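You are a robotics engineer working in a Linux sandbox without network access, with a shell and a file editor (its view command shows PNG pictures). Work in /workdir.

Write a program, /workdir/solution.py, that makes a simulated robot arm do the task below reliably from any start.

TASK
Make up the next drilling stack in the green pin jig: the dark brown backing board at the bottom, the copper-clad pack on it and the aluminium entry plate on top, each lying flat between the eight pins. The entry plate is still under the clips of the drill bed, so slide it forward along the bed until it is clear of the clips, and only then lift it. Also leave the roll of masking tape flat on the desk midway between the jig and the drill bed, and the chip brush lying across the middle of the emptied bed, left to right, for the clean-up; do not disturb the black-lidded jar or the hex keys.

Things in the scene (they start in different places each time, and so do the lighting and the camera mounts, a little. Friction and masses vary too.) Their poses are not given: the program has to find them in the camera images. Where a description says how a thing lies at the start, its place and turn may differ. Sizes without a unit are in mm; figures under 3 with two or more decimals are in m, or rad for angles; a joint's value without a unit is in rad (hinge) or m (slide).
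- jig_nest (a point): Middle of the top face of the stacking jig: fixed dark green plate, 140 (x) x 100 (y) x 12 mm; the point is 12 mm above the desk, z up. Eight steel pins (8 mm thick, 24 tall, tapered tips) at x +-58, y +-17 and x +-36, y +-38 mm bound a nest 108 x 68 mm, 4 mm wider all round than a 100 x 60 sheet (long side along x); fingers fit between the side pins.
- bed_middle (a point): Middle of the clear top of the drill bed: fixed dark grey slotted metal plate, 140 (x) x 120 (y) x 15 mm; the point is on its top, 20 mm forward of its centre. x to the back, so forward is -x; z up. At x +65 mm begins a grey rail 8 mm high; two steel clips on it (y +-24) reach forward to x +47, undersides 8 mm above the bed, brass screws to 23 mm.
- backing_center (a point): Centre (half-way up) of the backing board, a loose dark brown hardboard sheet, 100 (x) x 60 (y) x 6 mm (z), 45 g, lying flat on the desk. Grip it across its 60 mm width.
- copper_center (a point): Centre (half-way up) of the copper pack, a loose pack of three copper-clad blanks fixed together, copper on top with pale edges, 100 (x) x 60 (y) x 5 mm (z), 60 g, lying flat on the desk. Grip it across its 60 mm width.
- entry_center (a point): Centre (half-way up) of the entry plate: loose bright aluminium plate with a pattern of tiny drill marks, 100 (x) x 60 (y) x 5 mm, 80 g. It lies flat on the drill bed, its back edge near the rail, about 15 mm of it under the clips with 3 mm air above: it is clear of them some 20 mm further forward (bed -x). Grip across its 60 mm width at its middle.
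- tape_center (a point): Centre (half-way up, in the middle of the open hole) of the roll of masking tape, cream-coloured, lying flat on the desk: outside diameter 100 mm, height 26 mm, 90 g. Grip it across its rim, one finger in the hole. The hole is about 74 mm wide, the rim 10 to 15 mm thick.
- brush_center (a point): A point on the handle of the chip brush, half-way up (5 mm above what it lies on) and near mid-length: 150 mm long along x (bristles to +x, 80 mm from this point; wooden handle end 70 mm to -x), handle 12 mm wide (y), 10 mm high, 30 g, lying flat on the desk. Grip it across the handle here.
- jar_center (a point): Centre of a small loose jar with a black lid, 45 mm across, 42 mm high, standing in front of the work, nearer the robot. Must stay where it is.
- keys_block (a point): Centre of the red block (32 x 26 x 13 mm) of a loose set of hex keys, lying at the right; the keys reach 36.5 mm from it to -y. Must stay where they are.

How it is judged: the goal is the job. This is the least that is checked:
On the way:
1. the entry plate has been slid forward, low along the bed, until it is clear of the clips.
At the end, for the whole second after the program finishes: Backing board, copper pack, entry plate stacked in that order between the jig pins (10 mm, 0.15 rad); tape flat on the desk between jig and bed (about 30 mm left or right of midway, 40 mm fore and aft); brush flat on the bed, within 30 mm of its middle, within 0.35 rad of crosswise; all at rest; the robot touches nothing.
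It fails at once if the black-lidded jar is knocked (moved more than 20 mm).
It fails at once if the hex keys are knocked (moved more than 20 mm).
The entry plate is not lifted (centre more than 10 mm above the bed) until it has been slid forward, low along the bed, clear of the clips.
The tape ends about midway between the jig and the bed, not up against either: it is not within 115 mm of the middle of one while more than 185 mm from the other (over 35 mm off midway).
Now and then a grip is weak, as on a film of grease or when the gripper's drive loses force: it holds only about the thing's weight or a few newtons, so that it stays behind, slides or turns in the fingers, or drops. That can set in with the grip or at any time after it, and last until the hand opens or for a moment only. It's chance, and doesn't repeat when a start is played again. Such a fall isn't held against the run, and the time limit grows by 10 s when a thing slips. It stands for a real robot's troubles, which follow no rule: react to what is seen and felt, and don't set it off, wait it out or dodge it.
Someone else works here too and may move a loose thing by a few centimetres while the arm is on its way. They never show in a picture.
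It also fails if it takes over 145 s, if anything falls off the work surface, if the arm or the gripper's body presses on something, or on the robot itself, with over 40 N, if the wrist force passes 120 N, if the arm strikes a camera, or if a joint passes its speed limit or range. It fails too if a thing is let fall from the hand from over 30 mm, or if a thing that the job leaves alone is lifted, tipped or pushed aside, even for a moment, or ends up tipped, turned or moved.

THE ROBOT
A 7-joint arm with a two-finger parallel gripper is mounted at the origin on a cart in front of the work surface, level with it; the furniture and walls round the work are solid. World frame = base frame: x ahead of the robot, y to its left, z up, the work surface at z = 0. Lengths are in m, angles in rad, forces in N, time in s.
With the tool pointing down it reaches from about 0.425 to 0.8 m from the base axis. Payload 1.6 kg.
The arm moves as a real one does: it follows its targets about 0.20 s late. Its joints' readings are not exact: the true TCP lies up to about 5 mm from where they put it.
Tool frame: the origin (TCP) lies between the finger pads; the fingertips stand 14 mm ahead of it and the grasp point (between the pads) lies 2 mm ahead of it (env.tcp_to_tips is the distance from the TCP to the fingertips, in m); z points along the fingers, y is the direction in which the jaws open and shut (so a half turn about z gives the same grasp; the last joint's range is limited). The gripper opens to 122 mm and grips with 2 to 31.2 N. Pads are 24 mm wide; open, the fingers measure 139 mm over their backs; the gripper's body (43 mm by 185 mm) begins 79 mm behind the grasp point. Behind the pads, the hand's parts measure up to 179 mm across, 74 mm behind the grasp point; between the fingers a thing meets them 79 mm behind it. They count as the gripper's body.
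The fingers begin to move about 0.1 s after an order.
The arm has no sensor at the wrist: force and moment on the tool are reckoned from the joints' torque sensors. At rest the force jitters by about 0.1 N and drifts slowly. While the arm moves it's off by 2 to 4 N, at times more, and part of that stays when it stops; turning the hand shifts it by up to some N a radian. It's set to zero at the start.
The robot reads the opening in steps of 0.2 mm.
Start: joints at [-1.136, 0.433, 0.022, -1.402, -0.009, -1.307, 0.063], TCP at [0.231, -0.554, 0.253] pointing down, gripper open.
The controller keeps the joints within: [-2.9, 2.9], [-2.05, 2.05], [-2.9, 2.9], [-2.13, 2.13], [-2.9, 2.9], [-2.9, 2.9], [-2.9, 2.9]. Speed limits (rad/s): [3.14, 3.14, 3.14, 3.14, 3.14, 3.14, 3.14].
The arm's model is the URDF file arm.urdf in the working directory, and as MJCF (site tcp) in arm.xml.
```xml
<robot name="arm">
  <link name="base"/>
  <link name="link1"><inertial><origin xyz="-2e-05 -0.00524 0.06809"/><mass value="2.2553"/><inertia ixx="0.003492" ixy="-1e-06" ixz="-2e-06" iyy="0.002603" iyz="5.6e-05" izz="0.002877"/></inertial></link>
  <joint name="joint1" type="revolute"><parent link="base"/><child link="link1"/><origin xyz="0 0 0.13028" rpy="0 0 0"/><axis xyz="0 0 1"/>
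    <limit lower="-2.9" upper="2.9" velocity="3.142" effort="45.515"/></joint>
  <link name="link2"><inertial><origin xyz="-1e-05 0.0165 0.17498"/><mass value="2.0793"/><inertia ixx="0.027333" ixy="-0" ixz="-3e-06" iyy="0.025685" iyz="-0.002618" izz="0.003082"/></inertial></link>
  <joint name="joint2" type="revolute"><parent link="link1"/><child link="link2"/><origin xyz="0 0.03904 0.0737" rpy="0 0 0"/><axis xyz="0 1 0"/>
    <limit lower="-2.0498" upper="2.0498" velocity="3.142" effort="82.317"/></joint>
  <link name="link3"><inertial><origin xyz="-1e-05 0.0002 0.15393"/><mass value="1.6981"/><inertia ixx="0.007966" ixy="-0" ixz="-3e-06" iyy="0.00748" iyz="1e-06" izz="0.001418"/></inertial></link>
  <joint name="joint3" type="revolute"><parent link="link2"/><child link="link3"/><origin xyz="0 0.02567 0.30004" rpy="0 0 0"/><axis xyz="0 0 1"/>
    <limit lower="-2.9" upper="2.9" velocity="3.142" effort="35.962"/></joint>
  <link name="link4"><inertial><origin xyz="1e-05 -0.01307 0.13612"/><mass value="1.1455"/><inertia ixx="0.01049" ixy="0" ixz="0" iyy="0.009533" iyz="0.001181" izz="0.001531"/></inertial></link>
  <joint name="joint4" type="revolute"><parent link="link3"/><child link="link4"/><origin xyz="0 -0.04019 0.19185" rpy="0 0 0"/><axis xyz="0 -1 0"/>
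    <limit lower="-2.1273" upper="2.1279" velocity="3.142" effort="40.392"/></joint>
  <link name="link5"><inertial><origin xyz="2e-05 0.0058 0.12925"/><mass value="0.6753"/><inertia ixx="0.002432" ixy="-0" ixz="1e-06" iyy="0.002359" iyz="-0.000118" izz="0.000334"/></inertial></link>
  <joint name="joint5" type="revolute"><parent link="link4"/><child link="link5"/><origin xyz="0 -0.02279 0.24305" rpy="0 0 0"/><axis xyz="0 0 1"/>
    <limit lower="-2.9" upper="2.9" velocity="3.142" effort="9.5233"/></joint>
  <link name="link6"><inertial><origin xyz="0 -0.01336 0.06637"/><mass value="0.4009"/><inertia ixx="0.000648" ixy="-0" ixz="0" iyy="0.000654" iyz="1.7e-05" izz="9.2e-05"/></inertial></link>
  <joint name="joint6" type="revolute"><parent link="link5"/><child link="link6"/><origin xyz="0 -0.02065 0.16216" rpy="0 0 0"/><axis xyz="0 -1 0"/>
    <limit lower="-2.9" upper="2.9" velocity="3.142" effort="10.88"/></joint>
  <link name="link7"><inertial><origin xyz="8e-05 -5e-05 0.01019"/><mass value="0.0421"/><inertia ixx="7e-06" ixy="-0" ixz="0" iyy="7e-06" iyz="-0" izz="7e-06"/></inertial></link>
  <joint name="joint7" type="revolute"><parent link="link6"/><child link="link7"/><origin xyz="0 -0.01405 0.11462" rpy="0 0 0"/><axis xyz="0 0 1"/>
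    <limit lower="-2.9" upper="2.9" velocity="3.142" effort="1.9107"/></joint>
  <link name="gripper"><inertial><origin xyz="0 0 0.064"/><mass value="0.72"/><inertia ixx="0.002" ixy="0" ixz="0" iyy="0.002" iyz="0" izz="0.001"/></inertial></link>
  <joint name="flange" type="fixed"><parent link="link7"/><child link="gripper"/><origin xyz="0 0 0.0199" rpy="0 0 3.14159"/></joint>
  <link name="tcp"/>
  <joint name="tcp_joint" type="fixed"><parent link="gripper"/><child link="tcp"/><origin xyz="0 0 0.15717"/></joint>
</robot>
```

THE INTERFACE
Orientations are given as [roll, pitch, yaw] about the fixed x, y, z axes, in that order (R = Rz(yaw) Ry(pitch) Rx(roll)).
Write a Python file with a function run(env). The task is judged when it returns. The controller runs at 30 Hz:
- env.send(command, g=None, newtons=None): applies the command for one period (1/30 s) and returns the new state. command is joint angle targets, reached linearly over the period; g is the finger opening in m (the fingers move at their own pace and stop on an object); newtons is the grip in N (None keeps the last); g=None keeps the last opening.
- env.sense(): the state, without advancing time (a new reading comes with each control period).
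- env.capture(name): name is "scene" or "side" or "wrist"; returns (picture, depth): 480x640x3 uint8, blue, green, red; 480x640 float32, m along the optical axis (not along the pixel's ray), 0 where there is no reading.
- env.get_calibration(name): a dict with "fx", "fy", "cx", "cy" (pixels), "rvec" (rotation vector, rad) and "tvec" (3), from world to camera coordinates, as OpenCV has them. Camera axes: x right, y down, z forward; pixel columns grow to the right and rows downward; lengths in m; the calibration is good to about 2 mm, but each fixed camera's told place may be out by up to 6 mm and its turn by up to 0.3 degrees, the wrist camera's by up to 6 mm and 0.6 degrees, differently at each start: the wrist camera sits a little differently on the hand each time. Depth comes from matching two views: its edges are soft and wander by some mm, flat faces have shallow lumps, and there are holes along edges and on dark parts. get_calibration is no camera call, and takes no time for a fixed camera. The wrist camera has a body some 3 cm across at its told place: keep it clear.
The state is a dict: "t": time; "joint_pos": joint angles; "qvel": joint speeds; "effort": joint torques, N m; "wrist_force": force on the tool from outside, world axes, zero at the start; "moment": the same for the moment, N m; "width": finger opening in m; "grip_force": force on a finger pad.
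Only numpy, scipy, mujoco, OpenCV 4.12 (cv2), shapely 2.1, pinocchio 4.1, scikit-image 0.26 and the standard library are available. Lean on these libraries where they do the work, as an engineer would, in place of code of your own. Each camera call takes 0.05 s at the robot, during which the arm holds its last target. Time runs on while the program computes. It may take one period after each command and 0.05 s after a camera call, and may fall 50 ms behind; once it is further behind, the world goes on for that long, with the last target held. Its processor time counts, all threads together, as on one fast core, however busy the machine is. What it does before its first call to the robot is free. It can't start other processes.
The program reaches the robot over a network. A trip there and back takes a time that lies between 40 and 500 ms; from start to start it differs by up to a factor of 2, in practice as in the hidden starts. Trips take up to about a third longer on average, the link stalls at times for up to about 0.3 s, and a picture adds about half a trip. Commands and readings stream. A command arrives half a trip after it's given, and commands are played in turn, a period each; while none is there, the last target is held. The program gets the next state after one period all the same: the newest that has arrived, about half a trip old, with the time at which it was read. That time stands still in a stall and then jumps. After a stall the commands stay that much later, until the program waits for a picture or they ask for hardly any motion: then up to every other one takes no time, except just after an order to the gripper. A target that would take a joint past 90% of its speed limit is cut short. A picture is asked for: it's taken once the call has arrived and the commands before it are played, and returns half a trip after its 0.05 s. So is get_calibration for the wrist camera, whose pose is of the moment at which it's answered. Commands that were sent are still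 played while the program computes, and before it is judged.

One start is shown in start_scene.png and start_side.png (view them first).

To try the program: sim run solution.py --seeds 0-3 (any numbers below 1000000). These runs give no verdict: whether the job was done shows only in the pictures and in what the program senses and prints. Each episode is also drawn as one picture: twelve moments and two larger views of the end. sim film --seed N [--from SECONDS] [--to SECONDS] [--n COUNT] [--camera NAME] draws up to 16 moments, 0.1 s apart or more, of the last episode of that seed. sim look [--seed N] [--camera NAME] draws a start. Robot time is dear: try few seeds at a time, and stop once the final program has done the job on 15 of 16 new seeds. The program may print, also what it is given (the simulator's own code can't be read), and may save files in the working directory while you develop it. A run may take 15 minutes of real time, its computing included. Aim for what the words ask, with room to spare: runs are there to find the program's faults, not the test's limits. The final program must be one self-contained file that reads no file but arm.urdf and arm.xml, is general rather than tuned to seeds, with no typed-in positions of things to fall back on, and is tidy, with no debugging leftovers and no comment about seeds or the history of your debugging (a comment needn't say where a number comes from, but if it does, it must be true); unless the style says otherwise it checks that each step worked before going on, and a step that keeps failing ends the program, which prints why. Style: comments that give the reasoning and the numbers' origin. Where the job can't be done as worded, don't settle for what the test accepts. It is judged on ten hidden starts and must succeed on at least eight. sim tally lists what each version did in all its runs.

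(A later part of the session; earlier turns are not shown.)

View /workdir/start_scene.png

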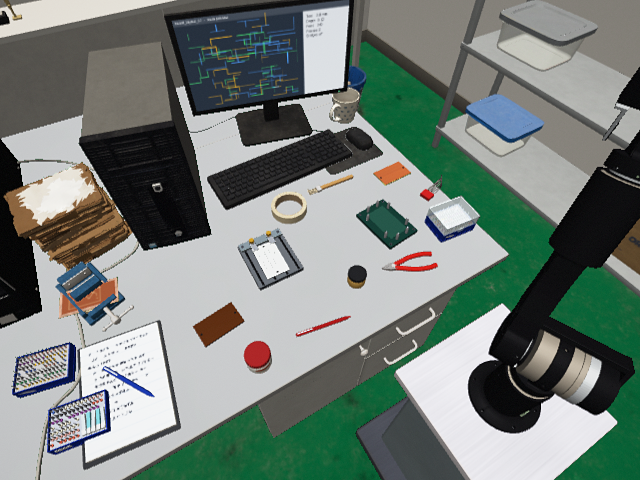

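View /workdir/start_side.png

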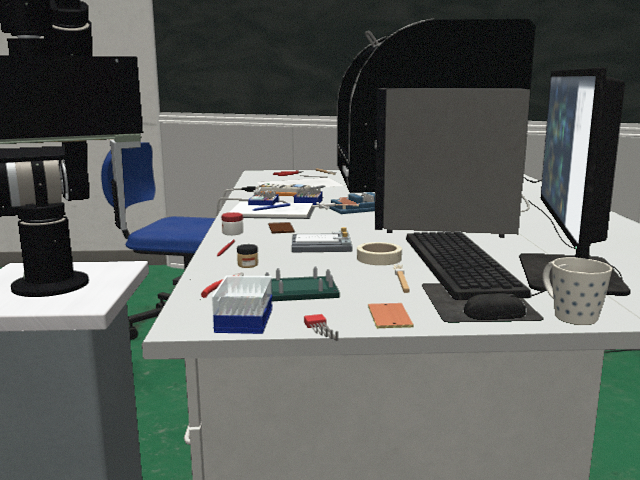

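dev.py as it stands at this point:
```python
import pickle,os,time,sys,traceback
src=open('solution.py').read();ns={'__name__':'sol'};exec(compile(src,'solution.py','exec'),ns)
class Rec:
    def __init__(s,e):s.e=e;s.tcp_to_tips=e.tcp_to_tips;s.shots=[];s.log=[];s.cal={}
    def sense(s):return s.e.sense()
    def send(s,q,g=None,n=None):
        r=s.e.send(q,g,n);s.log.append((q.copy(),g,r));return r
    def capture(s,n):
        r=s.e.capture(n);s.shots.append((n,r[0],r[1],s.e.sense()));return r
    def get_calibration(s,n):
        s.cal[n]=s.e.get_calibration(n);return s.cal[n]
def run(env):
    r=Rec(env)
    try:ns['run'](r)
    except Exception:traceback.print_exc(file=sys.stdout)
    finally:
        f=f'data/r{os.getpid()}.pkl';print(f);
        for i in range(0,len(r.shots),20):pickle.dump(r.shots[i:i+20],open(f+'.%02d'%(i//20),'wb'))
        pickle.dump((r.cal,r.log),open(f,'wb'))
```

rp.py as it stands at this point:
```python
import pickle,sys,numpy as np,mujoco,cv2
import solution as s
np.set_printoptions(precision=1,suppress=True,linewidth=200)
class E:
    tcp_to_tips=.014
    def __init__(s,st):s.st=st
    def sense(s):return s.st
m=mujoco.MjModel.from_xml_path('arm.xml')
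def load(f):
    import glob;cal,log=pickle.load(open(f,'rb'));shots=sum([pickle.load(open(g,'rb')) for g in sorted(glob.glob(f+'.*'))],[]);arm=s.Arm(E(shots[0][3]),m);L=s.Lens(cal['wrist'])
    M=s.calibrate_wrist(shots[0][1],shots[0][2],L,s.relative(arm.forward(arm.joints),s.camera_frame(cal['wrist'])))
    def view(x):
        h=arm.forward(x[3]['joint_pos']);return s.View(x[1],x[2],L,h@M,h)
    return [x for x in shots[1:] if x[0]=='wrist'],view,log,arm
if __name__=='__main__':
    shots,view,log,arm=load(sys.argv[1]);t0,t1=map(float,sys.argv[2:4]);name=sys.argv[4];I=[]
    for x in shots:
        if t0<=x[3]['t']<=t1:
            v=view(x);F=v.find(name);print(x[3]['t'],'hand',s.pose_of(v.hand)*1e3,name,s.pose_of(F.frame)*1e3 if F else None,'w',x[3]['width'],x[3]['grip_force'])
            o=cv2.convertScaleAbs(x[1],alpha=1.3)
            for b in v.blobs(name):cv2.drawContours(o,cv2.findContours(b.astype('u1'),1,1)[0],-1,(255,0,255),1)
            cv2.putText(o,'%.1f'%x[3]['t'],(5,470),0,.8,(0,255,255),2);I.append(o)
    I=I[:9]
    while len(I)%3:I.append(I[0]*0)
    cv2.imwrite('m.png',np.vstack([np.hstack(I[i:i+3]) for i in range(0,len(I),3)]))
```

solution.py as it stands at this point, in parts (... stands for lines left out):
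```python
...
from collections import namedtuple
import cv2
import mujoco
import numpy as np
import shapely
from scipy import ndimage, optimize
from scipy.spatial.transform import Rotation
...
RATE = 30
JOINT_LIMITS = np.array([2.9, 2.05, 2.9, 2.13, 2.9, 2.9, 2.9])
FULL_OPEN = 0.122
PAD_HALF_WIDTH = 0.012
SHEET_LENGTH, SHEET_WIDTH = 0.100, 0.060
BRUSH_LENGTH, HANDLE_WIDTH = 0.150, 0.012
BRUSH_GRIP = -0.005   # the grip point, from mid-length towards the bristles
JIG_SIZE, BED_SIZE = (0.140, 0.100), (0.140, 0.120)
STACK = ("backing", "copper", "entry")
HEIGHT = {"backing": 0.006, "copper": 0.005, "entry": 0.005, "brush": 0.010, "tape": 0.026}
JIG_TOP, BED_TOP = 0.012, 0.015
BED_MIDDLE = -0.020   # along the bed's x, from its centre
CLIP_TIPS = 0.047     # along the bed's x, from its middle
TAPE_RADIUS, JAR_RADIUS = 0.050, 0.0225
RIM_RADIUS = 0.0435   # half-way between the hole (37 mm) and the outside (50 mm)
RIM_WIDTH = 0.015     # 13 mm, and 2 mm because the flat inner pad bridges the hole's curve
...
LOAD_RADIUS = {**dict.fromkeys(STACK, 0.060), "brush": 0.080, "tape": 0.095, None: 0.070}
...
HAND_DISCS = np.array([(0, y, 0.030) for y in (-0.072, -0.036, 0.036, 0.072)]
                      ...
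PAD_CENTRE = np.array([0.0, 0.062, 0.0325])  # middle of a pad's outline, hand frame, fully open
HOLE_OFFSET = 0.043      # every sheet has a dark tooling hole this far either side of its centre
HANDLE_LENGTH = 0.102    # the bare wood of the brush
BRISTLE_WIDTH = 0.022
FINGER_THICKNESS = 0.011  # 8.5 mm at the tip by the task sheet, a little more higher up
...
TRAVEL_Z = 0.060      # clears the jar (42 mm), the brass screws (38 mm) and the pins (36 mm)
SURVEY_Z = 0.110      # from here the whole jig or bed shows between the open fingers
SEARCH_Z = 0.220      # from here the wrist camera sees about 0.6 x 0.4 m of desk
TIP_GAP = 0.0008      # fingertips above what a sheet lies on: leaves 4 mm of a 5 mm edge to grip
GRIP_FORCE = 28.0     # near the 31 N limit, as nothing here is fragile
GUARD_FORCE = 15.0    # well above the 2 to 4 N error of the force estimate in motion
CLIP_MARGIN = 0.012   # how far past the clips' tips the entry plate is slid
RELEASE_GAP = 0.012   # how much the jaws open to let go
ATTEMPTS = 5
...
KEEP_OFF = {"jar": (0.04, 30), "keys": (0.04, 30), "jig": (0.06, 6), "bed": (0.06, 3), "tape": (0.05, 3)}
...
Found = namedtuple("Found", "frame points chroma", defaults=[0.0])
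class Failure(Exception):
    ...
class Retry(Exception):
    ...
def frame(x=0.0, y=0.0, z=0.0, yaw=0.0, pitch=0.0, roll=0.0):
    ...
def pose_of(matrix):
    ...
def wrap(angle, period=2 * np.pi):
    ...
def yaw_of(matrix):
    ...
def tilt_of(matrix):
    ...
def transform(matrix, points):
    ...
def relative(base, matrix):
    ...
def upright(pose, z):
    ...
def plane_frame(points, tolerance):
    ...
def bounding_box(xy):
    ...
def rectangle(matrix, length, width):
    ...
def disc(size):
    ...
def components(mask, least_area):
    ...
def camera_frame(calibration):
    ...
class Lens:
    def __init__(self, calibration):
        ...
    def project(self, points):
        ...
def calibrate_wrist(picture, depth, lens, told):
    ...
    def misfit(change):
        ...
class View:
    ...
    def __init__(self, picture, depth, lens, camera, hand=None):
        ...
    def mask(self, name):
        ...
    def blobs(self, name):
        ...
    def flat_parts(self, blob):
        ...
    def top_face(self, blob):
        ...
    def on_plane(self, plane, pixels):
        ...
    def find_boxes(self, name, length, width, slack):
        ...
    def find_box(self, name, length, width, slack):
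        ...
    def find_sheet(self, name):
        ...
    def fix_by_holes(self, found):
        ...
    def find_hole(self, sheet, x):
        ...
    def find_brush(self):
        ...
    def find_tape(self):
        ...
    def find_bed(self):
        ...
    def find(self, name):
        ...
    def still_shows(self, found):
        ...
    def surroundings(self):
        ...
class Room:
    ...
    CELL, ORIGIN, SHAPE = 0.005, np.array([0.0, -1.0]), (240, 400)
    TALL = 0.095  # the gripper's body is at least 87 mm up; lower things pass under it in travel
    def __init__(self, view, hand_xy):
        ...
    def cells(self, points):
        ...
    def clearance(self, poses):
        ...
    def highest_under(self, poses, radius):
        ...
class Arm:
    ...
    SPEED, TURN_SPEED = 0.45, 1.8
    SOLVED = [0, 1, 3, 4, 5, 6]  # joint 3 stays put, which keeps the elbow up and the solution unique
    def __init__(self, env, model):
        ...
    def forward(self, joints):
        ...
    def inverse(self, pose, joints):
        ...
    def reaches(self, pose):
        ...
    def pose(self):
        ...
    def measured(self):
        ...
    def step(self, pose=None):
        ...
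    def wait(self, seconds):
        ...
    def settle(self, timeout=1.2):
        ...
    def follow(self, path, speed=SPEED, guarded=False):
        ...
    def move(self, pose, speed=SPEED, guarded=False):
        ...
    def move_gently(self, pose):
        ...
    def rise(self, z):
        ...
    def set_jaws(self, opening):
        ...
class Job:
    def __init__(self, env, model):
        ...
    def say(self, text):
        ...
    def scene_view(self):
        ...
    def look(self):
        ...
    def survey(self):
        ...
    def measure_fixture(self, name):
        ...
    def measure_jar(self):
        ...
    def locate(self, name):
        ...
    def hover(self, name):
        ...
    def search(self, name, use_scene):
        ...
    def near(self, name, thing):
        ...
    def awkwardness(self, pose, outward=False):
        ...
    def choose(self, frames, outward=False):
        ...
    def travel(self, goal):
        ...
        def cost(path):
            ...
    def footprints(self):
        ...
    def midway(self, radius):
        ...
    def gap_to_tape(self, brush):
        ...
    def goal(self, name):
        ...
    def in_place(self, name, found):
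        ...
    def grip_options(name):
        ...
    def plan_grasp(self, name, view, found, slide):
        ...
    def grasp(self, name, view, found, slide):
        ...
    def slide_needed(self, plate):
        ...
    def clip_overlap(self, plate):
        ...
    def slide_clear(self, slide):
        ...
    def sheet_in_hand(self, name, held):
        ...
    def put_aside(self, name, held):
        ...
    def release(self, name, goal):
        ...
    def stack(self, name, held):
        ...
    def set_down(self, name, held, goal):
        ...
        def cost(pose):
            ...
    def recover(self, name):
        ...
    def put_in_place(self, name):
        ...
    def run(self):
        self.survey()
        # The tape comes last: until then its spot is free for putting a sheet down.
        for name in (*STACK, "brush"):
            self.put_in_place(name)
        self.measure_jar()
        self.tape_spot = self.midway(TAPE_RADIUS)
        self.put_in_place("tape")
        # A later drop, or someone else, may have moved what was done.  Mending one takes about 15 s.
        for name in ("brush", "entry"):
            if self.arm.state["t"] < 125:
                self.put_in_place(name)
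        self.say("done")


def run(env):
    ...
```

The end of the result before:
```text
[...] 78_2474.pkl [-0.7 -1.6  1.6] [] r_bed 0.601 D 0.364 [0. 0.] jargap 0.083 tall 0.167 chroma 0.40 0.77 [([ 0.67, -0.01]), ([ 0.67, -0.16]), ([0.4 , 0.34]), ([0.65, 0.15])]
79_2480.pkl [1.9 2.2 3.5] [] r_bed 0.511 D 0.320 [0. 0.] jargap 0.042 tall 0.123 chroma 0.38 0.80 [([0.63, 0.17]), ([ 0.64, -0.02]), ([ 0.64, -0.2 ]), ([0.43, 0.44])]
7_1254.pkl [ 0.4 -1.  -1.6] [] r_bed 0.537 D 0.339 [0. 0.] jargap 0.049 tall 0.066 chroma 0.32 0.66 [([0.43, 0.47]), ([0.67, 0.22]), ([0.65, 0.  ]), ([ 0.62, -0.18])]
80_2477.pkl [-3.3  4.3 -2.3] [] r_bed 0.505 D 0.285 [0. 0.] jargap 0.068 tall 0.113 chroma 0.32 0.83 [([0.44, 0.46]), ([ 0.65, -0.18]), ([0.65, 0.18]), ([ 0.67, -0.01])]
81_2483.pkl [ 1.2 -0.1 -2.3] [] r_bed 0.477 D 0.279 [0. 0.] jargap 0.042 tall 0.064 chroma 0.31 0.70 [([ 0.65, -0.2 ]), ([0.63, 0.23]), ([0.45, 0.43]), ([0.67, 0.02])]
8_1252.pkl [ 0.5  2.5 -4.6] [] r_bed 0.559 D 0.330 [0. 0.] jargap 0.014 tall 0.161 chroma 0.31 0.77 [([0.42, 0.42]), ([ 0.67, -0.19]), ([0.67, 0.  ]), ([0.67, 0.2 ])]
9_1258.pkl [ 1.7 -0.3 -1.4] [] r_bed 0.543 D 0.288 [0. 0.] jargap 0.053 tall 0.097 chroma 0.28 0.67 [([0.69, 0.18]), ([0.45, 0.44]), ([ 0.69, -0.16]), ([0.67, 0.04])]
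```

```bash
cd /workdir; sed -n '1,/^class Job/p' solution.py; awk 'length>120{print FILENAME": "FNR": "length}' solution.py; python -m pyflakes solution.py 2>&1 | head
```

```bash
cd /workdir; sim run dev.py --seeds 105
```

```text
"""Make up a drilling stack in the pin jig, then lay out the brush and the tape.

The scene camera says roughly where things are and what is tall.  Everything that needs
millimetres is measured with the wrist camera from just above the thing.  That camera is
calibrated against the finger pads, and each of its pictures is levelled on the desk, so neither
its mount nor the joints' reading errors enter the distance from fingertips to thing.

Every thing goes through one loop: look at it; if it is in place, stop; if not, pick it from
wherever it lies and put it in place.  Slips, drops and things moved by others all lead back to
the look.

Units are m, rad, s and N.  A hand pose is [x, y, z, yaw, pitch, roll] of the point between the
fingertips, with z up the fingers, y along the jaws and x towards the wrist camera.  A thing's
frame is at the middle of its top face, z up and x along its length.
"""
from collections import namedtuple

import cv2
import mujoco
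import numpy as np
import shapely
from scipy import ndimage, optimize
from scipy.spatial.transform import Rotation

cv2.setNumThreads(1)  # the processor time of all threads is charged to the robot's clock

# ---- From the task sheet ----
RATE = 30
JOINT_LIMITS = np.array([2.9, 2.05, 2.9, 2.13, 2.9, 2.9, 2.9])
FULL_OPEN = 0.122
PAD_HALF_WIDTH = 0.012
SHEET_LENGTH, SHEET_WIDTH = 0.100, 0.060
BRUSH_LENGTH, HANDLE_WIDTH = 0.150, 0.012
BRUSH_GRIP = -0.005   # the grip point, from mid-length towards the bristles
JIG_SIZE, BED_SIZE = (0.140, 0.100), (0.140, 0.120)
STACK = ("backing", "copper", "entry")
HEIGHT = {"backing": 0.006, "copper": 0.005, "entry": 0.005, "brush": 0.010, "tape": 0.026}
JIG_TOP, BED_TOP = 0.012, 0.015
BED_MIDDLE = -0.020   # along the bed's x, from its centre
CLIP_TIPS = 0.047     # along the bed's x, from its middle
TAPE_RADIUS, JAR_RADIUS = 0.050, 0.0225
RIM_RADIUS = 0.0435   # half-way between the hole (37 mm) and the outside (50 mm)
RIM_WIDTH = 0.015     # 13 mm, and 2 mm because the flat inner pad bridges the hole's curve
# How far a carried thing, or with None the open hand, reaches from the hand's axis.
LOAD_RADIUS = {**dict.fromkeys(STACK, 0.060), "brush": 0.080, "tape": 0.095, None: 0.070}
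# Discs (x, y, radius) that cover the 43 x 185 mm gripper body, the camera and the arm's wrist.
HAND_DISCS = np.array([(0, y, 0.030) for y in (-0.072, -0.036, 0.036, 0.072)]
                      + [(0.065, 0, 0.025), (0, 0, 0.080)])

# ---- Measured in wrist pictures ----
PAD_CENTRE = np.array([0.0, 0.062, 0.0325])  # middle of a pad's outline, hand frame, fully open
HOLE_OFFSET = 0.043      # every sheet has a dark tooling hole this far either side of its centre
HANDLE_LENGTH = 0.102    # the bare wood of the brush
BRISTLE_WIDTH = 0.022
FINGER_THICKNESS = 0.011  # 8.5 mm at the tip by the task sheet, a little more higher up

# ---- Choices ----
TRAVEL_Z = 0.060      # clears the jar (42 mm), the brass screws (38 mm) and the pins (36 mm)
SURVEY_Z = 0.110      # from here the whole jig or bed shows between the open fingers
SEARCH_Z = 0.220      # from here the wrist camera sees about 0.6 x 0.4 m of desk
TIP_GAP = 0.0008      # fingertips above what a sheet lies on: leaves 4 mm of a 5 mm edge to grip
GRIP_FORCE = 28.0     # near the 31 N limit, as nothing here is fragile
GUARD_FORCE = 15.0    # well above the 2 to 4 N error of the force estimate in motion
CLIP_MARGIN = 0.012   # how far past the clips' tips the entry plate is slid
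RELEASE_GAP = 0.012   # how much the jaws open to let go
ATTEMPTS = 5
# Radius and weight of what a load is steered round: a drop would knock the jar or the keys, and
# would leave the load awkwardly perched on the others.
KEEP_OFF = {"jar": (0.04, 30), "keys": (0.04, 30), "jig": (0.06, 6), "bed": (0.06, 3), "tape": (0.05, 3)}

# points: samples of the top face in the world frame; chroma: its median red minus blue
Found = namedtuple("Found", "frame points chroma", defaults=[0.0])


class Failure(Exception):
    """The job cannot go on."""


class Retry(Exception):
    """A step went wrong, but a fresh look and another try may mend it."""


# ================================ Geometry ================================

def frame(x=0.0, y=0.0, z=0.0, yaw=0.0, pitch=0.0, roll=0.0):
    matrix = np.eye(4)
    matrix[:3, :3] = Rotation.from_euler("ZYX", [yaw, pitch, roll]).as_matrix()
    matrix[:3, 3] = x, y, z
    return matrix


def pose_of(matrix):
    """Pose vector of a frame, with the yaw taken within half a turn of the direction from the
    base.  That is where the last joint's range lies, so yaws can be interpolated as they are."""
    yaw, pitch, roll = Rotation.from_matrix(matrix[:3, :3]).as_euler("ZYX")
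    outward = np.arctan2(matrix[1, 3], matrix[0, 3])
    return np.r_[matrix[:3, 3], outward + wrap(yaw - outward), pitch, roll]


def wrap(angle, period=2 * np.pi):
    return (angle + period / 2) % period - period / 2


def yaw_of(matrix):
    return np.arctan2(matrix[1, 0], matrix[0, 0])


def tilt_of(matrix):
    return np.arccos(np.clip(matrix[2, 2], -1, 1))


def transform(matrix, points):
    return points @ matrix[:3, :3].T + matrix[:3, 3]


def relative(base, matrix):
    return np.linalg.inv(base) @ matrix


def upright(pose, z):
    return np.r_[pose[:2], z, pose[3], 0.0, 0.0]


def plane_frame(points, tolerance):
    """Frame on the plane that most of the points lie in: RANSAC, then least squares."""
    a, b, c = points[np.random.default_rng(0).integers(len(points), size=(3, 60))]
    normals = np.cross(b - a, c - a)
    size = np.linalg.norm(normals, axis=1)
    close = np.abs(points @ normals.T - np.sum(a * normals, axis=1)) < tolerance * size
    inliers = points[close[:, np.argmax(close.sum(0))]]
    for _ in range(2):
        centre = inliers.mean(0)
        normal = np.linalg.eigh(np.cov(inliers.T))[1][:, 0]
        inliers = points[np.abs((points - centre) @ normal) < tolerance]
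    matrix = np.eye(4)
    matrix[:3, :3] = Rotation.align_vectors([normal * np.sign(normal[2])], [[0, 0, 1]])[0].as_matrix()
    matrix[:3, 3] = centre
    return matrix


def bounding_box(xy):
    """Frame, length and width of the smallest rectangle round 2-D points."""
    (x, y), (a, b), degrees = cv2.minAreaRect((xy * 1000).astype(np.float32))
    yaw = wrap(np.radians(degrees) + (np.pi / 2 if b > a else 0), np.pi)
    return frame(x / 1000, y / 1000, 0, yaw), max(a, b) / 1000, min(a, b) / 1000


def rectangle(matrix, length, width):
    """Footprint of a rectangle centred on a frame."""
    corners = np.array([[1, 1, 0], [-1, 1, 0], [-1, -1, 0], [1, -1, 0]]) * (length / 2, width / 2, 0)
    return shapely.Polygon(transform(matrix, corners)[:, :2])


def disc(size):
    return cv2.getStructuringElement(cv2.MORPH_ELLIPSE, (size, size))


def components(mask, least_area):
    count, labels, stats, _ = cv2.connectedComponentsWithStats(mask)
    return (labels == i for i in range(1, count) if stats[i, cv2.CC_STAT_AREA] > least_area)


# ================================ Vision ================================

def camera_frame(calibration):
    matrix = np.eye(4)
    matrix[:3, :3] = cv2.Rodrigues(np.asarray(calibration["rvec"], float))[0]
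    matrix[:3, 3] = calibration["tvec"]
    return np.linalg.inv(matrix)


class Lens:
    def __init__(self, calibration):
        self.focal = np.array([calibration["fx"], calibration["fy"]])
        self.centre = np.array([calibration["cx"], calibration["cy"]])
        slopes = (np.dstack(np.meshgrid(np.arange(640), np.arange(480))) - self.centre) / self.focal
        self.rays = np.dstack([slopes, np.ones((480, 640))]).astype(np.float32)

    def project(self, points):
        return points[..., :2] / points[..., 2:] * self.focal + self.centre


def calibrate_wrist(picture, depth, lens, told):
    """The wrist camera's true frame on the hand, from where it sees the two open black pads.

    Two points fix its shift and its turn about the fingers.  Its tilt is left to the levelling.
    """
    value = picture.max(2).astype(np.float32)
    smooth = cv2.blur(value, (3, 3))
    # The black gripper body fills the bottom rows, under 0.1 m away, and must not merge with a pad.
    middle = depth[:, 280:360]
    body_row = np.argmax(((middle > 0) & (middle < 0.1)).mean(1) > 0.3) - 4
    pads = PAD_CENTRE * [[1, 1, 1], [1, -1, 1]]
    seen = []
    for u, v in lens.project(transform(np.linalg.inv(told), pads)).astype(int):
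        window = np.s_[v - 90:min(v + 90, body_row), u - 80:u + 80]
        patch = smooth[window]
        black = np.percentile(patch, 7)
        dark = (patch < black + 0.42 * (np.median(patch) - black)).astype(np.uint8)
        contours, _ = cv2.findContours(cv2.morphologyEx(dark, cv2.MORPH_OPEN, disc(3)),
                                       cv2.RETR_EXTERNAL, cv2.CHAIN_APPROX_NONE)
        pad = cv2.fillConvexPoly(np.zeros_like(dark), cv2.convexHull(max(contours, key=cv2.contourArea)), 1)
        # Put the outline half-way between the pad and what is next to it, whatever the background.
        halfway = (cv2.erode(patch, disc(7)) + cv2.dilate(patch, disc(7))) / 2
        pad = (cv2.erode(pad, disc(5)) > 0) | ((cv2.dilate(pad, disc(5)) > 0) & (value[window] < halfway))
        seen.append(np.array(ndimage.center_of_mass(pad))[::-1] + [u - 80, v - 90])

    def misfit(change):
        return (lens.project(transform(np.linalg.inv(frame(*change) @ told), pads)) - seen).ravel()

    change = optimize.least_squares(misfit, np.zeros(4), x_scale=0.001).x
    if np.abs(change[:3]).max() > 0.015:  # 6 mm plus 0.6 degrees over 140 mm is about half of that
        raise Failure("the finger pads were not found in the wrist picture")
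    return frame(*change) @ told


class View:
    """One picture as world points and colours, levelled and white-balanced on the desk.

    hand is the hand's frame for a wrist picture and None for the scene camera, whose depth is
    too lumpy to show a tilt and whose findings serve only to aim the wrist camera.
    """

    def __init__(self, picture, depth, lens, camera, hand=None):
        self.lens, self.close = lens, hand is not None
        valid = (depth > 0).astype(np.float32)
        narrow, wide = (cv2.blur(depth, size) / np.maximum(cv2.blur(valid, size), 1e-3)
                        for size in ((3, 3), (11, 11)))
        self.depth = np.where(depth > 0, narrow, wide)
        local = lens.rays * self.depth[..., None]

        sample, colours = transform(camera, local[::6, ::6]), picture[::6, ::6].astype(np.float32)
        brightest = colours.max(2)
        desk = (np.abs(sample[..., 2]) < 0.015) & (colours.min(2) > 0.8 * brightest) & (sample[..., 0] > 0.3)
        if desk.sum() < 100:
            raise Failure("the desk is not in the picture")
        desk &= brightest > 0.7 * np.percentile(brightest[desk], 75)
        plane = plane_frame(sample[desk], 0.001 if self.close else 0.005)
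        # Turn about the pads, where the camera was calibrated, then bring the desk to z = 0.
        pivot = transform(hand, PAD_CENTRE * [1, 0, 1]) if self.close else plane[:3, 3]
        level = np.eye(4)
        level[:3, :3] = plane[:3, :3].T
        level[:3, 3] = pivot - level[:3, :3] @ pivot
        self.desk_z = transform(level, plane[:3, 3])[2]
        level[2, 3] -= self.desk_z
        self.camera = level @ camera
        self.hand = level @ hand if self.close else None
        self.points = cv2.transform(local, self.camera[:3])
        self.z = self.points[..., 2]

        self.colour = picture.astype(np.float32) / np.median(colours[desk], axis=0)
        self.hue, self.sat, self.value = cv2.split(cv2.cvtColor(self.colour, cv2.COLOR_BGR2HSV))
        # Depth is smeared across steps, which leaves points hanging in the air there.
        step = cv2.morphologyEx(self.depth, cv2.MORPH_GRADIENT, disc(3))
        self.solid = (self.depth > 0) & (step < (0.004 if self.close else 0.030))
        reach = np.hypot(self.points[..., 0], self.points[..., 1])
        self.on_desk = (self.depth > 0) & (self.z > -0.01) & (self.z < 0.12) & (reach > 0.33) & (reach < 0.88)

    def mask(self, name):
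        """Pixels that could be the thing.  Hue is in degrees; the desk's value is 1."""
        hue, sat, value, z = self.hue, self.sat, self.value, self.z
        if name in ("backing", "copper"):  # both of hue 15 to 25; find_sheet tells them apart
            return (hue > 6) & (hue < 30) & (sat > 0.18)
        if name == "entry":
            if self.close:
                return (sat < 0.13) & (value > 0.85) & (z > 0.003) & self.solid
            return (sat < 0.13) & (value > 1.08) & (z < 0.045)
        if name == "brush":
            return (hue > 27) & (hue < 46) & (sat > (0.2 if self.close else 0.27)) & (value > 0.7)
        if name == "tape":
            return (hue > 28) & (hue < 70) & (sat > 0.06) & (sat < 0.4) & (value > 0.85) & (z > 0.012)
        if name == "jig":
            return (hue > 130) & (hue < 195) & (sat > 0.11) & (z < 0.03)
        if name == "bed":
            return (z > 0.009) & (z < 0.028) & (sat < 0.3) & (self.solid if self.close else value < 0.85)
        if name == "jar":
            return (value < (0.7 if self.close else 0.5)) & (sat < 0.3) & (z > 0.028) & (z < 0.052)
        return ((hue < 10) | (hue > 345)) & (sat > 0.5) & (z < 0.025)  # the hex keys' red block

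    def blobs(self, name):
        mask = (self.mask(name) & self.on_desk).astype(np.uint8)
        if self.close:  # cuts the thin lines that smeared edges draw between things
            mask = cv2.morphologyEx(mask, cv2.MORPH_CLOSE, disc(3))
            mask = cv2.morphologyEx(mask, cv2.MORPH_OPEN, disc(7))
        elif name == "bed":
            mask = cv2.morphologyEx(mask, cv2.MORPH_CLOSE, disc(3))
        for blob in components(mask, 300 if self.close else 30):
            yield from self.flat_parts(blob) if name in STACK and self.close else [blob]

    def flat_parts(self, blob):
        """Split a blob by planes: a sheet may overlap one of its colour, and the rail and the clips
        are as pale as the entry plate, but all those differ from it by 3 mm or more in height."""
        for _ in range(2):
            if blob.sum() < 1500:
                return
            plane = self.top_face(blob)[0]
            flat = blob & (np.abs(self.points @ plane[:3, 2] - plane[:3, 3] @ plane[:3, 2]) < 0.0015)
            yield from components(cv2.morphologyEx(flat.astype(np.uint8), cv2.MORPH_OPEN, disc(11)), 1500)
            blob = cv2.morphologyEx((blob & ~flat).astype(np.uint8), cv2.MORPH_OPEN, disc(11)) > 0

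    def top_face(self, blob):
        """The frame of a blob's plane, and the blob's points that lie in it."""
        inner = cv2.erode(blob.astype(np.uint8), disc(7)) > 0
        points = self.points[inner if self.close and inner.sum() > 100 else blob].astype(float)
        points = points[::max(1, len(points) // 1500)]
        if not self.close:
            return frame(*np.median(points, axis=0)), points
        plane = plane_frame(points, 0.0008)
        return plane, points[np.abs(transform(np.linalg.inv(plane), points)[:, 2]) < 0.0015]
< truncated lines 310-332 >
... points, chroma)))
        return [found for _, found in sorted(fits, key=lambda fit: fit[0])]

    def find_box(self, name, length, width, slack):
        return next(iter(self.find_boxes(name, length, width, slack)), None)

    def find_sheet(self, name):
        sheets = self.find_boxes(name, SHEET_LENGTH, SHEET_WIDTH, 0.016)
        if self.close:
            # The outline alone has to do for a sheet that has fallen on its face.
            sheets = [sheet for sheet in map(self.fix_by_holes, sheets) if sheet] + sheets
        # A sheen can make the brown board as bright as the copper, but it adds no chroma.  That
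        # measures 0.25-0.34 against 0.44-0.56 close up, and 0.21-0.43 against 0.66-0.82 from afar.
        # The limits overlap on purpose: when both sheets show, their order decides.
        if name == "backing":
            sheets = sorted((s for s in sheets if s.chroma < (0.42 if self.close else 0.60)), key=lambda s: s.chroma)
        elif name == "copper":
            sheets = sorted((s for s in sheets if s.chroma > (0.37 if self.close else 0.48)), key=lambda s: -s.chroma)
        return next(iter(sheets), None)

    def fix_by_holes(self, found):
        """A sheet's holes give its pose to a fraction of a millimetre even when an edge is hidden."""
        holes = {x: self.find_hole(found.frame, x) for x in (-HOLE_OFFSET, HOLE_OFFSET)}
        holes = {x: hole for x, hole in holes.items() if hole is not None}
        axis = holes[HOLE_OFFSET] - holes[-HOLE_OFFSET] if len(holes) == 2 else (2 * HOLE_OFFSET, 0)
        if not holes or abs(np.linalg.norm(axis) - 2 * HOLE_OFFSET) > 0.003:
            return None
        centre = np.mean([hole - [x, 0] for x, hole in holes.items()], axis=0)
        return found._replace(frame=found.frame @ frame(*centre, 0, np.arctan2(axis[1], axis[0])))

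    def find_hole(self, sheet, x):
        """Place, in the sheet's frame, of a dark spot some 5 mm wide near (x, 0), if there is one."""
        step = 0.0004
        along, across = np.meshgrid(np.arange(x - 0.018, x + 0.018, step), np.arange(-0.012, 0.012, step))
        grid = np.dstack([along, across, np.zeros_like(along)])
        pixels = self.lens.project(transform(relative(self.camera, sheet), grid)).astype(np.float32)
        # Taking off some blue takes off most of any sheen.
        red = cv2.remap(self.colour, pixels, None, cv2.INTER_LINEAR) @ [-0.6, 0, 1]
        dark = red < 0.65 * np.median(red[np.abs(along) < HOLE_OFFSET - 0.005])
        _, _, stats, centres = cv2.connectedComponentsWithStats(dark.astype(np.uint8))
        spots = [grid[0, 0, :2] + centre * step for (_, _, w, h, area), centre in zip(stats[1:], centres[1:])
                 if 0.003 < min(w, h) * step and max(w, h) * step < 0.007 and area > 0.6 * w * h]
        # The outline's long edges always show, so a true hole is close to its centre line.
        return min((spot for spot in spots if abs(spot[1]) < 0.004), key=lambda spot: abs(spot[1]), default=None)

    def find_brush(self):
        found = self.find_box("brush", HANDLE_LENGTH, HANDLE_WIDTH, 0.008)
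        if found is None or not self.close:
            return found
        # The handle is too narrow to show a roll, and it cannot lie on a corner.
        x, y, z, yaw, pitch, _ = pose_of(found.frame)
        handle = frame(x, y, z, yaw, pitch)
        # The bristle end is the one where something as high, the ferrule, follows the wood.
        local = transform(np.linalg.inv(handle), self.points[::2, ::2].reshape(-1, 3))
        beyond = local[(np.abs(np.abs(local[:, 0]) - HANDLE_LENGTH / 2 - 0.009) < 0.005)
                       & (np.abs(local[:, 1]) < 0.006) & (np.abs(local[:, 2]) < 0.004)]
        if np.sign(beyond[:, 0]).sum() < 0:
            handle = handle @ frame(yaw=np.pi)
        return Found(handle @ frame(x=(BRUSH_LENGTH - HANDLE_LENGTH) / 2), found.points)

    def find_tape(self):
        best, most = None, 0.5  # at least half of the ring must show
        for blob in self.blobs("tape"):
            plane, points = self.top_face(blob)
            if len(points) < 30:
                continue
            xy = transform(np.linalg.inv(plane), points)[:, :2] if self.close else self.on_plane(plane, blob)
            fit = optimize.least_squares(lambda c: np.linalg.norm(xy - c, axis=1) - RIM_RADIUS,
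                                         bounding_box(xy)[0][:2, 3], loss="soft_l1", f_scale=0.007)
            on_rim = np.abs(fit.fun) < 0.008
            angles = np.arctan2(*(xy[on_rim] - fit.x).T)
            share = np.mean(np.histogram(angles, 24, (-np.pi, np.pi))[0] > 0) * on_rim.mean()
            if share > most:
                best, most = Found(plane @ frame(*fit.x), points), share
        return best

    def find_bed(self):
        found = self.find_box("bed", *BED_SIZE, 0.010)
        if found is None or not self.close:
            return found
        # The rail, 8 mm above the bed and 3 mm above the entry plate, marks the back.
        local = transform(np.linalg.inv(found.frame), self.points[self.mask("bed")])
        rail = local[(local[:, 2] > 0.0065) & (np.abs(local[:, :2]) < np.array(BED_SIZE) / 2).all(1)]
        if len(rail) < 100:
            return None
        turn = frame(yaw=0 if np.median(rail[:, 0]) > 0 else np.pi)
        return Found(found.frame @ turn @ frame(x=BED_MIDDLE), found.points)

    def find(self, name):
        if name in STACK:
            return self.find_sheet(name)
        boxes = {"jig": (*JIG_SIZE, 0.006), "jar": (0.045, 0.045, 0.008), "keys": (0.032, 0.026, 0.008)}
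        if name in boxes:
            return self.find_box(name, *boxes[name])
        return {"brush": self.find_brush, "tape": self.find_tape, "bed": self.find_bed}[name]()

    def still_shows(self, found):
        """False if the camera now sees past part of a top face found earlier: the thing has moved."""
        local = transform(np.linalg.inv(self.camera), found.points)
        u, v = np.clip(self.lens.project(local).round().astype(int), 0, (639, 479)).T
        behind = self.depth[v, u] - local[:, 2]
        return np.sum(behind > 0.003) < 0.12 * np.sum(behind > -0.003)

    def surroundings(self):
        """Points of everything below the fingertips."""
        hand = cv2.dilate((self.z > self.hand[2, 3] - 0.005).astype(np.uint8), disc(11)) > 0
        return self.points[::2, ::2][(self.solid & ~hand)[::2, ::2]]


class Room:
    """Plan of the desk from the scene camera: how high things are, and how far the tall ones."""

    CELL, ORIGIN, SHAPE = 0.005, np.array([0.0, -1.0]), (240, 400)
    TALL = 0.095  # the gripper's body is at least 87 mm up; lower things pass under it in travel

    def __init__(self, view, hand_xy):
        points = view.points[view.solid & (view.z > 0.02) & (view.z < 0.7)]
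        # Leave out the arm itself, which stands over the line from the base to the hand.
        along = np.clip(points[:, :2] @ hand_xy / (hand_xy @ hand_xy), 0, 1)
        points = points[np.linalg.norm(points[:, :2] - along[:, None] * hand_xy, axis=1) > 0.2]
        heights = np.zeros(self.SHAPE, np.float32)
        np.maximum.at(heights, self.cells(points), points[:, 2])
        self.to_tall = ndimage.distance_transform_edt(heights < self.TALL) * self.CELL
        self.heights = np.where(self.to_tall > 0.02, heights, 0).astype(np.float32)

    def cells(self, points):
        index = np.clip(((points[..., :2] - self.ORIGIN) / self.CELL).astype(int), 0, np.array(self.SHAPE) - 1)
        return index[..., 0], index[..., 1]

    def clearance(self, poses):
        """Gap between the hand and the nearest tall thing, for each pose."""
        poses = np.atleast_2d(poses)
        offsets = (HAND_DISCS[:, 0] + 1j * HAND_DISCS[:, 1]) * np.exp(1j * poses[:, 3:4])
        centres = poses[:, None, :2] + np.dstack([offsets.real, offsets.imag])
        return (self.to_tall[self.cells(centres)] - HAND_DISCS[:, 2]).min(1)

    def highest_under(self, poses, radius):
        return cv2.dilate(self.heights, disc(2 * int(radius / self.CELL) + 1))[self.cells(poses)].max()


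# ================================ The arm ================================

class Arm:
    """Streams smooth hand motions, and watches the grip and the force while it does."""

    # Peak speeds: 0.45 m/s, and 1.8 rad/s so that the last joint stays well under 3.14 rad/s.
    SPEED, TURN_SPEED = 0.45, 1.8
    SOLVED = [0, 1, 3, 4, 5, 6]  # joint 3 stays put, which keeps the elbow up and the solution unique

    def __init__(self, env, model):
        self.env, self.model, self.data = env, model, mujoco.MjData(model)
        self.tcp_to_hand = frame(z=env.tcp_to_tips, roll=np.pi)
        self.state = env.sense()
        self.joints = np.array(self.state["joint_pos"])
        self.target = pose_of(self.forward(self.joints))  # in the terms of the joints' readings
        self.desk_z = 0.0     # where those readings put the desk near the hand; set by each look
        self.opening = FULL_OPEN
        self.held_width = None

    def forward(self, joints):
        self.data.qpos[:] = joints
        mujoco.mj_kinematics(self.model, self.data)
        tcp = np.eye(4)
        tcp[:3, :3], tcp[:3, 3] = self.data.site_xmat[0].reshape(3, 3), self.data.site_xpos[0]
        return tcp @ self.tcp_to_hand

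    def inverse(self, pose, joints):
        """Joints for a hand pose by Newton's method, or None if it is out of reach."""
        goal, joints, jacobian = frame(*pose), joints.copy(), np.zeros((6, 7))
        for _ in range(40):
            now = self.forward(joints)
            turn = cv2.Rodrigues(goal[:3, :3] @ now[:3, :3].T)[0].ravel()
            error = np.r_[goal[:3, 3] - now[:3, 3], turn]
            if np.abs(error).max() < 2e-5:
                return joints if (np.abs(joints) < JOINT_LIMITS - 0.01).all() else None
            mujoco.mj_comPos(self.model, self.data)
            mujoco.mj_jac(self.model, self.data, jacobian[:3], jacobian[3:], now[:3, 3].copy(),
                          self.model.site_bodyid[0])
            step = np.linalg.solve(jacobian[:, self.SOLVED], error)
            joints[self.SOLVED] += step * min(1.0, 0.5 / np.abs(step).max())
        return None

    def reaches(self, pose):
        seed = self.joints.copy()
        seed[0] = np.arctan2(pose[1], pose[0])
        seed[6] = seed[0] - pose[3]
        return abs(seed[6]) < JOINT_LIMITS[6] - 0.2 and self.inverse(pose, seed) is not None

    @property
    def pose(self):
        """The commanded hand pose, with z from the true desk."""
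        return self.target - [0, 0, self.desk_z, 0, 0, 0]

    @property
    def measured(self):
        return pose_of(self.forward(self.state["joint_pos"])) - [0, 0, self.desk_z, 0, 0, 0]

    def step(self, pose=None):
        if pose is not None:
            target = pose + [0, 0, self.desk_z, 0, 0, 0]
            joints = self.inverse(target, self.joints)
            if joints is None:
                raise Failure(f"the hand cannot reach {np.round(pose, 3)}")
            self.target, self.joints = target, joints
        self.state = self.env.send(self.joints, self.opening, GRIP_FORCE)
        if self.held_width and self.state["width"] < self.held_width - 0.005:
            self.held_width = None
            raise Retry("it slipped out of the fingers")

    def wait(self, seconds):
        for _ in range(round(seconds * RATE)):
            self.step()

    def settle(self, timeout=1.2):
        """Hold until the readings have caught up with the target and stand still."""
        recent = []
        for _ in range(round(timeout * RATE)):
            self.step()
            recent.append(self.measured)
            error = np.abs(recent[-1] - self.pose)
            if (len(recent) > 3 and np.abs(recent[-1] - recent[-4])[:3].max() < 0.0004
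                    and error[:3].max() < 0.0012 and error[3] < 0.005):
                return

    def follow(self, path, speed=SPEED, guarded=False):
        """Run along a row of poses with minimum jerk.  Returns False if the force guard stopped it."""
        length = np.linalg.norm(np.diff(path[:, :3], axis=0), axis=1).sum()
        turn = np.abs(path[-1, 3:] - path[0, 3:]).max()
        swing = abs(np.arctan2(path[-1, 1], path[-1, 0]) - np.arctan2(path[0, 1], path[0, 0]))
        # A minimum-jerk move peaks at 1.875 times its mean speed and accelerates at up to
        # 5.77 L / T^2, which is held to 1.2 m/s^2 here.
        seconds = max(1.875 * length / speed, 1.875 * (turn + swing) / self.TURN_SPEED,
                      np.sqrt(5.77 * length / 1.2), np.sqrt(turn), 0.1)
        knots, force = np.linspace(0, 1, len(path)), self.state["wrist_force"]
        for t in np.linspace(0, 1, int(np.ceil(seconds * RATE)) + 1)[1:]:
            share = t ** 3 * (10 - 15 * t + 6 * t * t)
            self.step(np.array([np.interp(share, knots, column) for column in path.T]))
            if guarded and np.linalg.norm(self.state["wrist_force"] - force) > GUARD_FORCE:
                self.follow(np.array([self.pose, self.measured]))
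                return False
        return True

    def move(self, pose, speed=SPEED, guarded=False):
        return self.follow(np.array([self.pose, pose]), speed, guarded)

    def move_gently(self, pose):
        """Move where something may be in the way.  Returns whether the hand got there."""
        if not self.move(pose, 0.08, guarded=True):
            return False
        self.settle(0.8)  # no longer, as the controller pushes ever harder on what stops it
        if np.linalg.norm((self.measured - pose)[:3]) < 0.002:
            return True
        self.move(self.measured)
        return False

    def rise(self, z):
        """Draw back along the fingers until they are at height z, then stand them upright."""
        if self.pose[2] < z - 0.001:
            hand = frame(*self.pose)
            self.move(np.r_[transform(hand, np.array([0, 0, (z - hand[2, 3]) / hand[2, 2]])), self.pose[3:]], 0.15)
        if np.abs(self.pose[4:]).max() > 1e-6:
            self.move(upright(self.pose, self.pose[2]))

    def set_jaws(self, opening):
        """Order an opening and wait until the fingers have got there or have stopped on something."""
        self.opening, self.held_width = opening, None
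        self.wait(0.3)  # 0.1 s before they start, and the trip there and back
        readings = []
        for _ in range(2 * RATE):
            self.step()
            width = self.state["width"]
            if not readings or self.state["t"] > readings[-1][0]:  # a stalled link repeats a reading
                readings.append((self.state["t"], width))
            stopped = len(readings) > 4 and abs(width - readings[-5][1]) < 0.0003
            if abs(width - opening) < 0.001 or (stopped and self.state["grip_force"] > 1.0):
                break
        return self.state["width"]


# ================================ The job ================================

class Job:
```

```text
seed 105: ran (99.84 s, 0.21 s of it while the program computed)
  peaks (forces smoothed over 0.04 s; joint_speed as a share of its limit): {'wrist_N': 5.25, 'joint_speed': 0.58}; upsets: ['backing_board was moved 29 mm at 5.8 s']
  printed:
     13.1 s  backing: it slipped out of the fingers; looking again
     28.6 s  backing: in place, off by [-0.2 -0.1  0.2] mm
     42.1 s  copper: in place, off by [-0.2  0.   0.2] mm
     49.1 s  entry: slid 13 mm clear of the clips
     55.6 s  entry: in place, off by [-0.2  0.1  0.2] mm
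     62.8 s  brush: it slipped out of the fingers; looking again
     75.5 s  brush: in place, off by [-0.3  0.3  0.1] mm
     93.1 s  tape: in place, off by [-1.  -2.   0.2] mm
     95.6 s  brush: in place, off by [0.9 0.4 0. ] mm
     98.4 s  entry: in place, off by [ 0.  -0.2  0.2] mm
     98.4 s  done
    data/r2551.pkl
seed 105 drawn, picture: /workdir/pics/film_60_105.png
1 run
```

```bash
cd /workdir; cat > d3.py <<'E'
from rp import *
shots,view,log,arm=load('data/r2551.pkl')
for x in shots:
    if 56<x[3]['t']<70:
        v=view(x);F=v.find('brush')
        if F:
            for k in('brush','tape'):
                for b in v.blobs(k):
                    bx,a,w=s.bounding_box(v.on_plane(F.frame,b));print(k,bx[:2,3]*1e3,round(a*1e3,1),round(w*1e3,1))
            P=s.transform(np.linalg.inv(F.frame),v.points.reshape(-1,3));P=P[(abs(P[:,0])<.09)&(abs(P[:,1])<.02)&(P[:,2]>-.006)&(P[:,2]<.005)];print(np.percentile(P,[.5,99.5],axis=0)*1e3);break
E
python d3.py
python - <<'E'
s=open('solution.py').read()
def rep(a,b):
    global s
    assert s.count(a)==1,(s.count(a),a)
    s=s.replace(a,b)
i=s.index("# How far a carried thing");j=s.index("\n# ---- Measured in wrist");blk=s[i:j];s=s[:i]+s[j:]
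ft="FINGER_THICKNESS = 0.011  # 8.5 mm at the tip by the task sheet, a little more higher up\n"
rep(ft,"")
rep("ATTEMPTS = 5\n","ATTEMPTS = 5          # per thing; more would hardly fit in the 145 s\nFINGER_THICKNESS = 0.011  # 8.5 mm by the task sheet, plus an allowance for their taper\n"+blk)
rep("BRISTLE_WIDTH = 0.022\n","BRISTLE_WIDTH = 0.022    # the brush at its widest, rounded up\n")
rep("TALL = 0.095  # the gripper's body is at least 87 mm up; lower things pass under it in travel","TALL = 0.085  # the gripper's body stays at least 87 mm up, so lower things pass under it")
rep("# the grip point, from mid-length towards the bristles","# the grip point is 5 mm from mid-length, on the handle's side")
rep("# 13 mm, and 2 mm because the flat inner pad bridges the hole's curve","# 13 mm, plus up to 2 mm because the flat inner pad bridges the hole's curve")
rep('''        # A later drop, or someone else, may have moved what was done.  Mending one takes about 15 s.
''','''        # A later drop, or someone else, may have moved what was done.  Mending takes about 15 s,
        # so there is no point in looking once the 145 s are nearly up.
''')
open('solution.py','w').write(s)
E
sim run solution.py --seeds 200-207
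```

```text
brush [-24.   0.] 107.7 11.1
[[-78.4  -9.1  -5.9]
 [ 72.2   9.8   0.7]]
seed 200: ran (83.63 s)
  peaks (forces smoothed over 0.04 s; joint_speed as a share of its limit): {'wrist_N': 5.45, 'joint_speed': 0.57}
  printed:
     21.6 s  backing: in place, off by [-0.3 -0.1  0.2] mm
     34.7 s  copper: in place, off by [-0.2 -0.1  0.2] mm
     42.0 s  entry: slid 13 mm clear of the clips
     48.8 s  entry: in place, off by [-0.2 -0.4  0.1] mm
     62.2 s  brush: in place, off by [-0.2  0.4  0.1] mm
     77.3 s  tape: in place, off by [-1.6 -2.3  0.1] mm
     79.8 s  brush: in place, off by [-1.   0.2  0.1] mm
     82.3 s  entry: in place, off by [-0.1 -0.8  0.1] mm
     82.3 s  done
seed 201: ran (97.53 s)
  peaks (forces smoothed over 0.04 s; joint_speed as a share of its limit): {'wrist_N': 5.65, 'joint_speed': 0.58}
  printed:
     21.9 s  backing: in place, off by [-0.2  0.1  0.2] mm
     37.0 s  copper: in place, off by [-0.   0.4  0.2] mm
     44.5 s  entry: slid 13 mm clear of the clips
     51.8 s  entry: in place, off by [-0.2  0.3  0.2] mm
     60.6 s  brush: it slipped out of the fingers; looking again
     74.6 s  brush: in place, off by [-0.4  0.4  0. ] mm
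     90.2 s  tape: in place, off by [ 1.1 -1.9  0.1] mm
     93.0 s  brush: in place, off by [ 0.5 -0.1  0. ] mm
     96.2 s  entry: in place, off by [-0.1  0.6  0.2] mm
     96.2 s  done
seed 202: ran (93.32 s, 0.05 s of it while the program computed)
  peaks (forces smoothed over 0.04 s; joint_speed as a share of its limit): {'wrist_N': 9.58, 'joint_speed': 0.58}
  printed:
     21.6 s  backing: in place, off by [0.1 0.  0.4] mm
     35.4 s  copper: in place, off by [ 0.2 -0.   0.4] mm
     42.9 s  entry: it was not seen to come clear of the clips; looking again
     51.4 s  entry: slid 7 mm clear of the clips
     57.8 s  entry: in place, off by [0.3 0.  0.4] mm
     70.7 s  brush: in place, off by [-0.4  0.7  0.3] mm
     85.8 s  tape: in place, off by [-1.8 -1.7  0.3] mm
     88.7 s  brush: in place, off by [ 1.6 -0.1  0.3] mm
     92.0 s  entry: in place, off by [0.2 0.1 0.4] mm
     92.0 s  done
seed 203: ran (97.17 s)
  peaks (forces smoothed over 0.04 s; joint_speed as a share of its limit): {'wrist_N': 6.66, 'joint_speed': 0.81}; upsets: ['backing_board was moved 23 mm at 8.9 s']
  printed:
     14.5 s  backing: it slipped out of the fingers; looking again
     30.6 s  backing: in place, off by [-0.2 -0.2  0.3] mm
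     46.1 s  copper: in place, off by [-0.4 -0.3  0.3] mm
     54.2 s  entry: slid 8 mm clear of the clips
     61.3 s  entry: in place, off by [-0.1 -0.1  0.3] mm
     73.9 s  brush: in place, off by [1.  0.8 0.2] mm
     90.4 s  tape: in place, off by [-0.3 -1.9  0.3] mm
     93.1 s  brush: in place, off by [0.7 0.8 0.2] mm
     95.8 s  entry: in place, off by [-0.1 -0.   0.3] mm
     95.8 s  done
seed 204: ran (88.2 s)
  peaks (forces smoothed over 0.04 s; joint_speed as a share of its limit): {'wrist_N': 6.06, 'joint_speed': 0.43}
  printed:
     21.8 s  backing: in place, off by [-0.  -0.3  0.3] mm
     37.1 s  copper: in place, off by [-0.  -0.3  0.3] mm
     45.1 s  entry: slid 7 mm clear of the clips
     52.3 s  entry: in place, off by [0.1 0.  0.3] mm
     65.9 s  brush: in place, off by [0.4 0.7 0.2] mm
     81.1 s  tape: in place, off by [-2.6 -0.5  0.2] mm
     84.0 s  brush: in place, off by [0.6 0.8 0.1] mm
     86.8 s  entry: in place, off by [2.2 0.8 0.3] mm
     86.8 s  done
seed 205: ran (84.0 s)
  peaks (forces smoothed over 0.04 s; joint_speed as a share of its limit): {'wrist_N': 6.44, 'joint_speed': 0.56}; upsets: ['backing_board was moved 21 mm at 6.5 s']
  printed:
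     21.4 s  backing: in place, off by [0.  0.1 0.3] mm
     34.2 s  copper: in place, off by [ 0.  -0.   0.3] mm
     42.0 s  entry: slid 12 mm clear of the clips
     48.5 s  entry: in place, off by [-0.   0.2  0.3] mm
     62.0 s  brush: in place, off by [0.4 1.  0.1] mm
     77.1 s  tape: in place, off by [-0.8 -1.5  0.2] mm
     79.7 s  brush: in place, off by [0.4 0.5 0.1] mm
     82.7 s  entry: in place, off by [0.1 0.1 0.3] mm
     82.7 s  done
seed 206: ran (85.94 s)
  peaks (forces smoothed over 0.04 s; joint_speed as a share of its limit): {'wrist_N': 5.44, 'joint_speed': 0.57}; upsets: ['backing_board was moved 22 mm at 7.7 s']
  printed:
     21.4 s  backing: in place, off by [0.1 0.5 0.3] mm
     36.2 s  copper: in place, off by [0.2 0.  0.3] mm
     43.7 s  entry: slid 13 mm clear of the clips
     50.5 s  entry: in place, off by [-0.2 -0.3  0.3] mm
     63.8 s  brush: in place, off by [-0.3 -0.   0.2] mm
     79.2 s  tape: in place, off by [ 0.3 -1.5  0.2] mm
     81.9 s  brush: in place, off by [-0.9  0.2  0.2] mm
     84.6 s  entry: in place, off by [-0.7 -0.8  0.3] mm
     84.6 s  done
seed 207: ran (86.44 s)
  peaks (forces smoothed over 0.04 s; joint_speed as a share of its limit): {'wrist_N': 6.17, 'joint_speed': 0.58}; upsets: ['backing_board was moved 16 mm at 5.7 s']
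  printed:
     21.0 s  backing: in place, off by [-0.1  0.2  0.3] mm
     35.4 s  copper: in place, off by [-0.2 -0.2  0.3] mm
     43.1 s  entry: slid 10 mm clear of the clips
     49.7 s  entry: in place, off by [-0.2  0.1  0.3] mm
     63.5 s  brush: in place, off by [-0.2  0.1  0.1] mm
     78.9 s  tape: in place, off by [ 0.3 -1.9  0.3] mm
     81.8 s  brush: in place, off by [ 1.1 -0.   0.2] mm
     85.1 s  entry: in place, off by [-0.1  0.1  0.3] mm
     85.1 s  done
seed 200 drawn, picture: /workdir/pics/film_68_200.png
seed 201 drawn, picture: /workdir/pics/film_68_201.png
seed 202 drawn, picture: /workdir/pics/film_68_202.png
seed 203 drawn, picture: /workdir/pics/film_68_203.png
seed 204 drawn, picture: /workdir/pics/film_68_204.png
seed 205 drawn, picture: /workdir/pics/film_68_205.png
seed 206 drawn, picture: /workdir/pics/film_68_206.png
seed 207 drawn, picture: /workdir/pics/film_68_207.png
8 run
```

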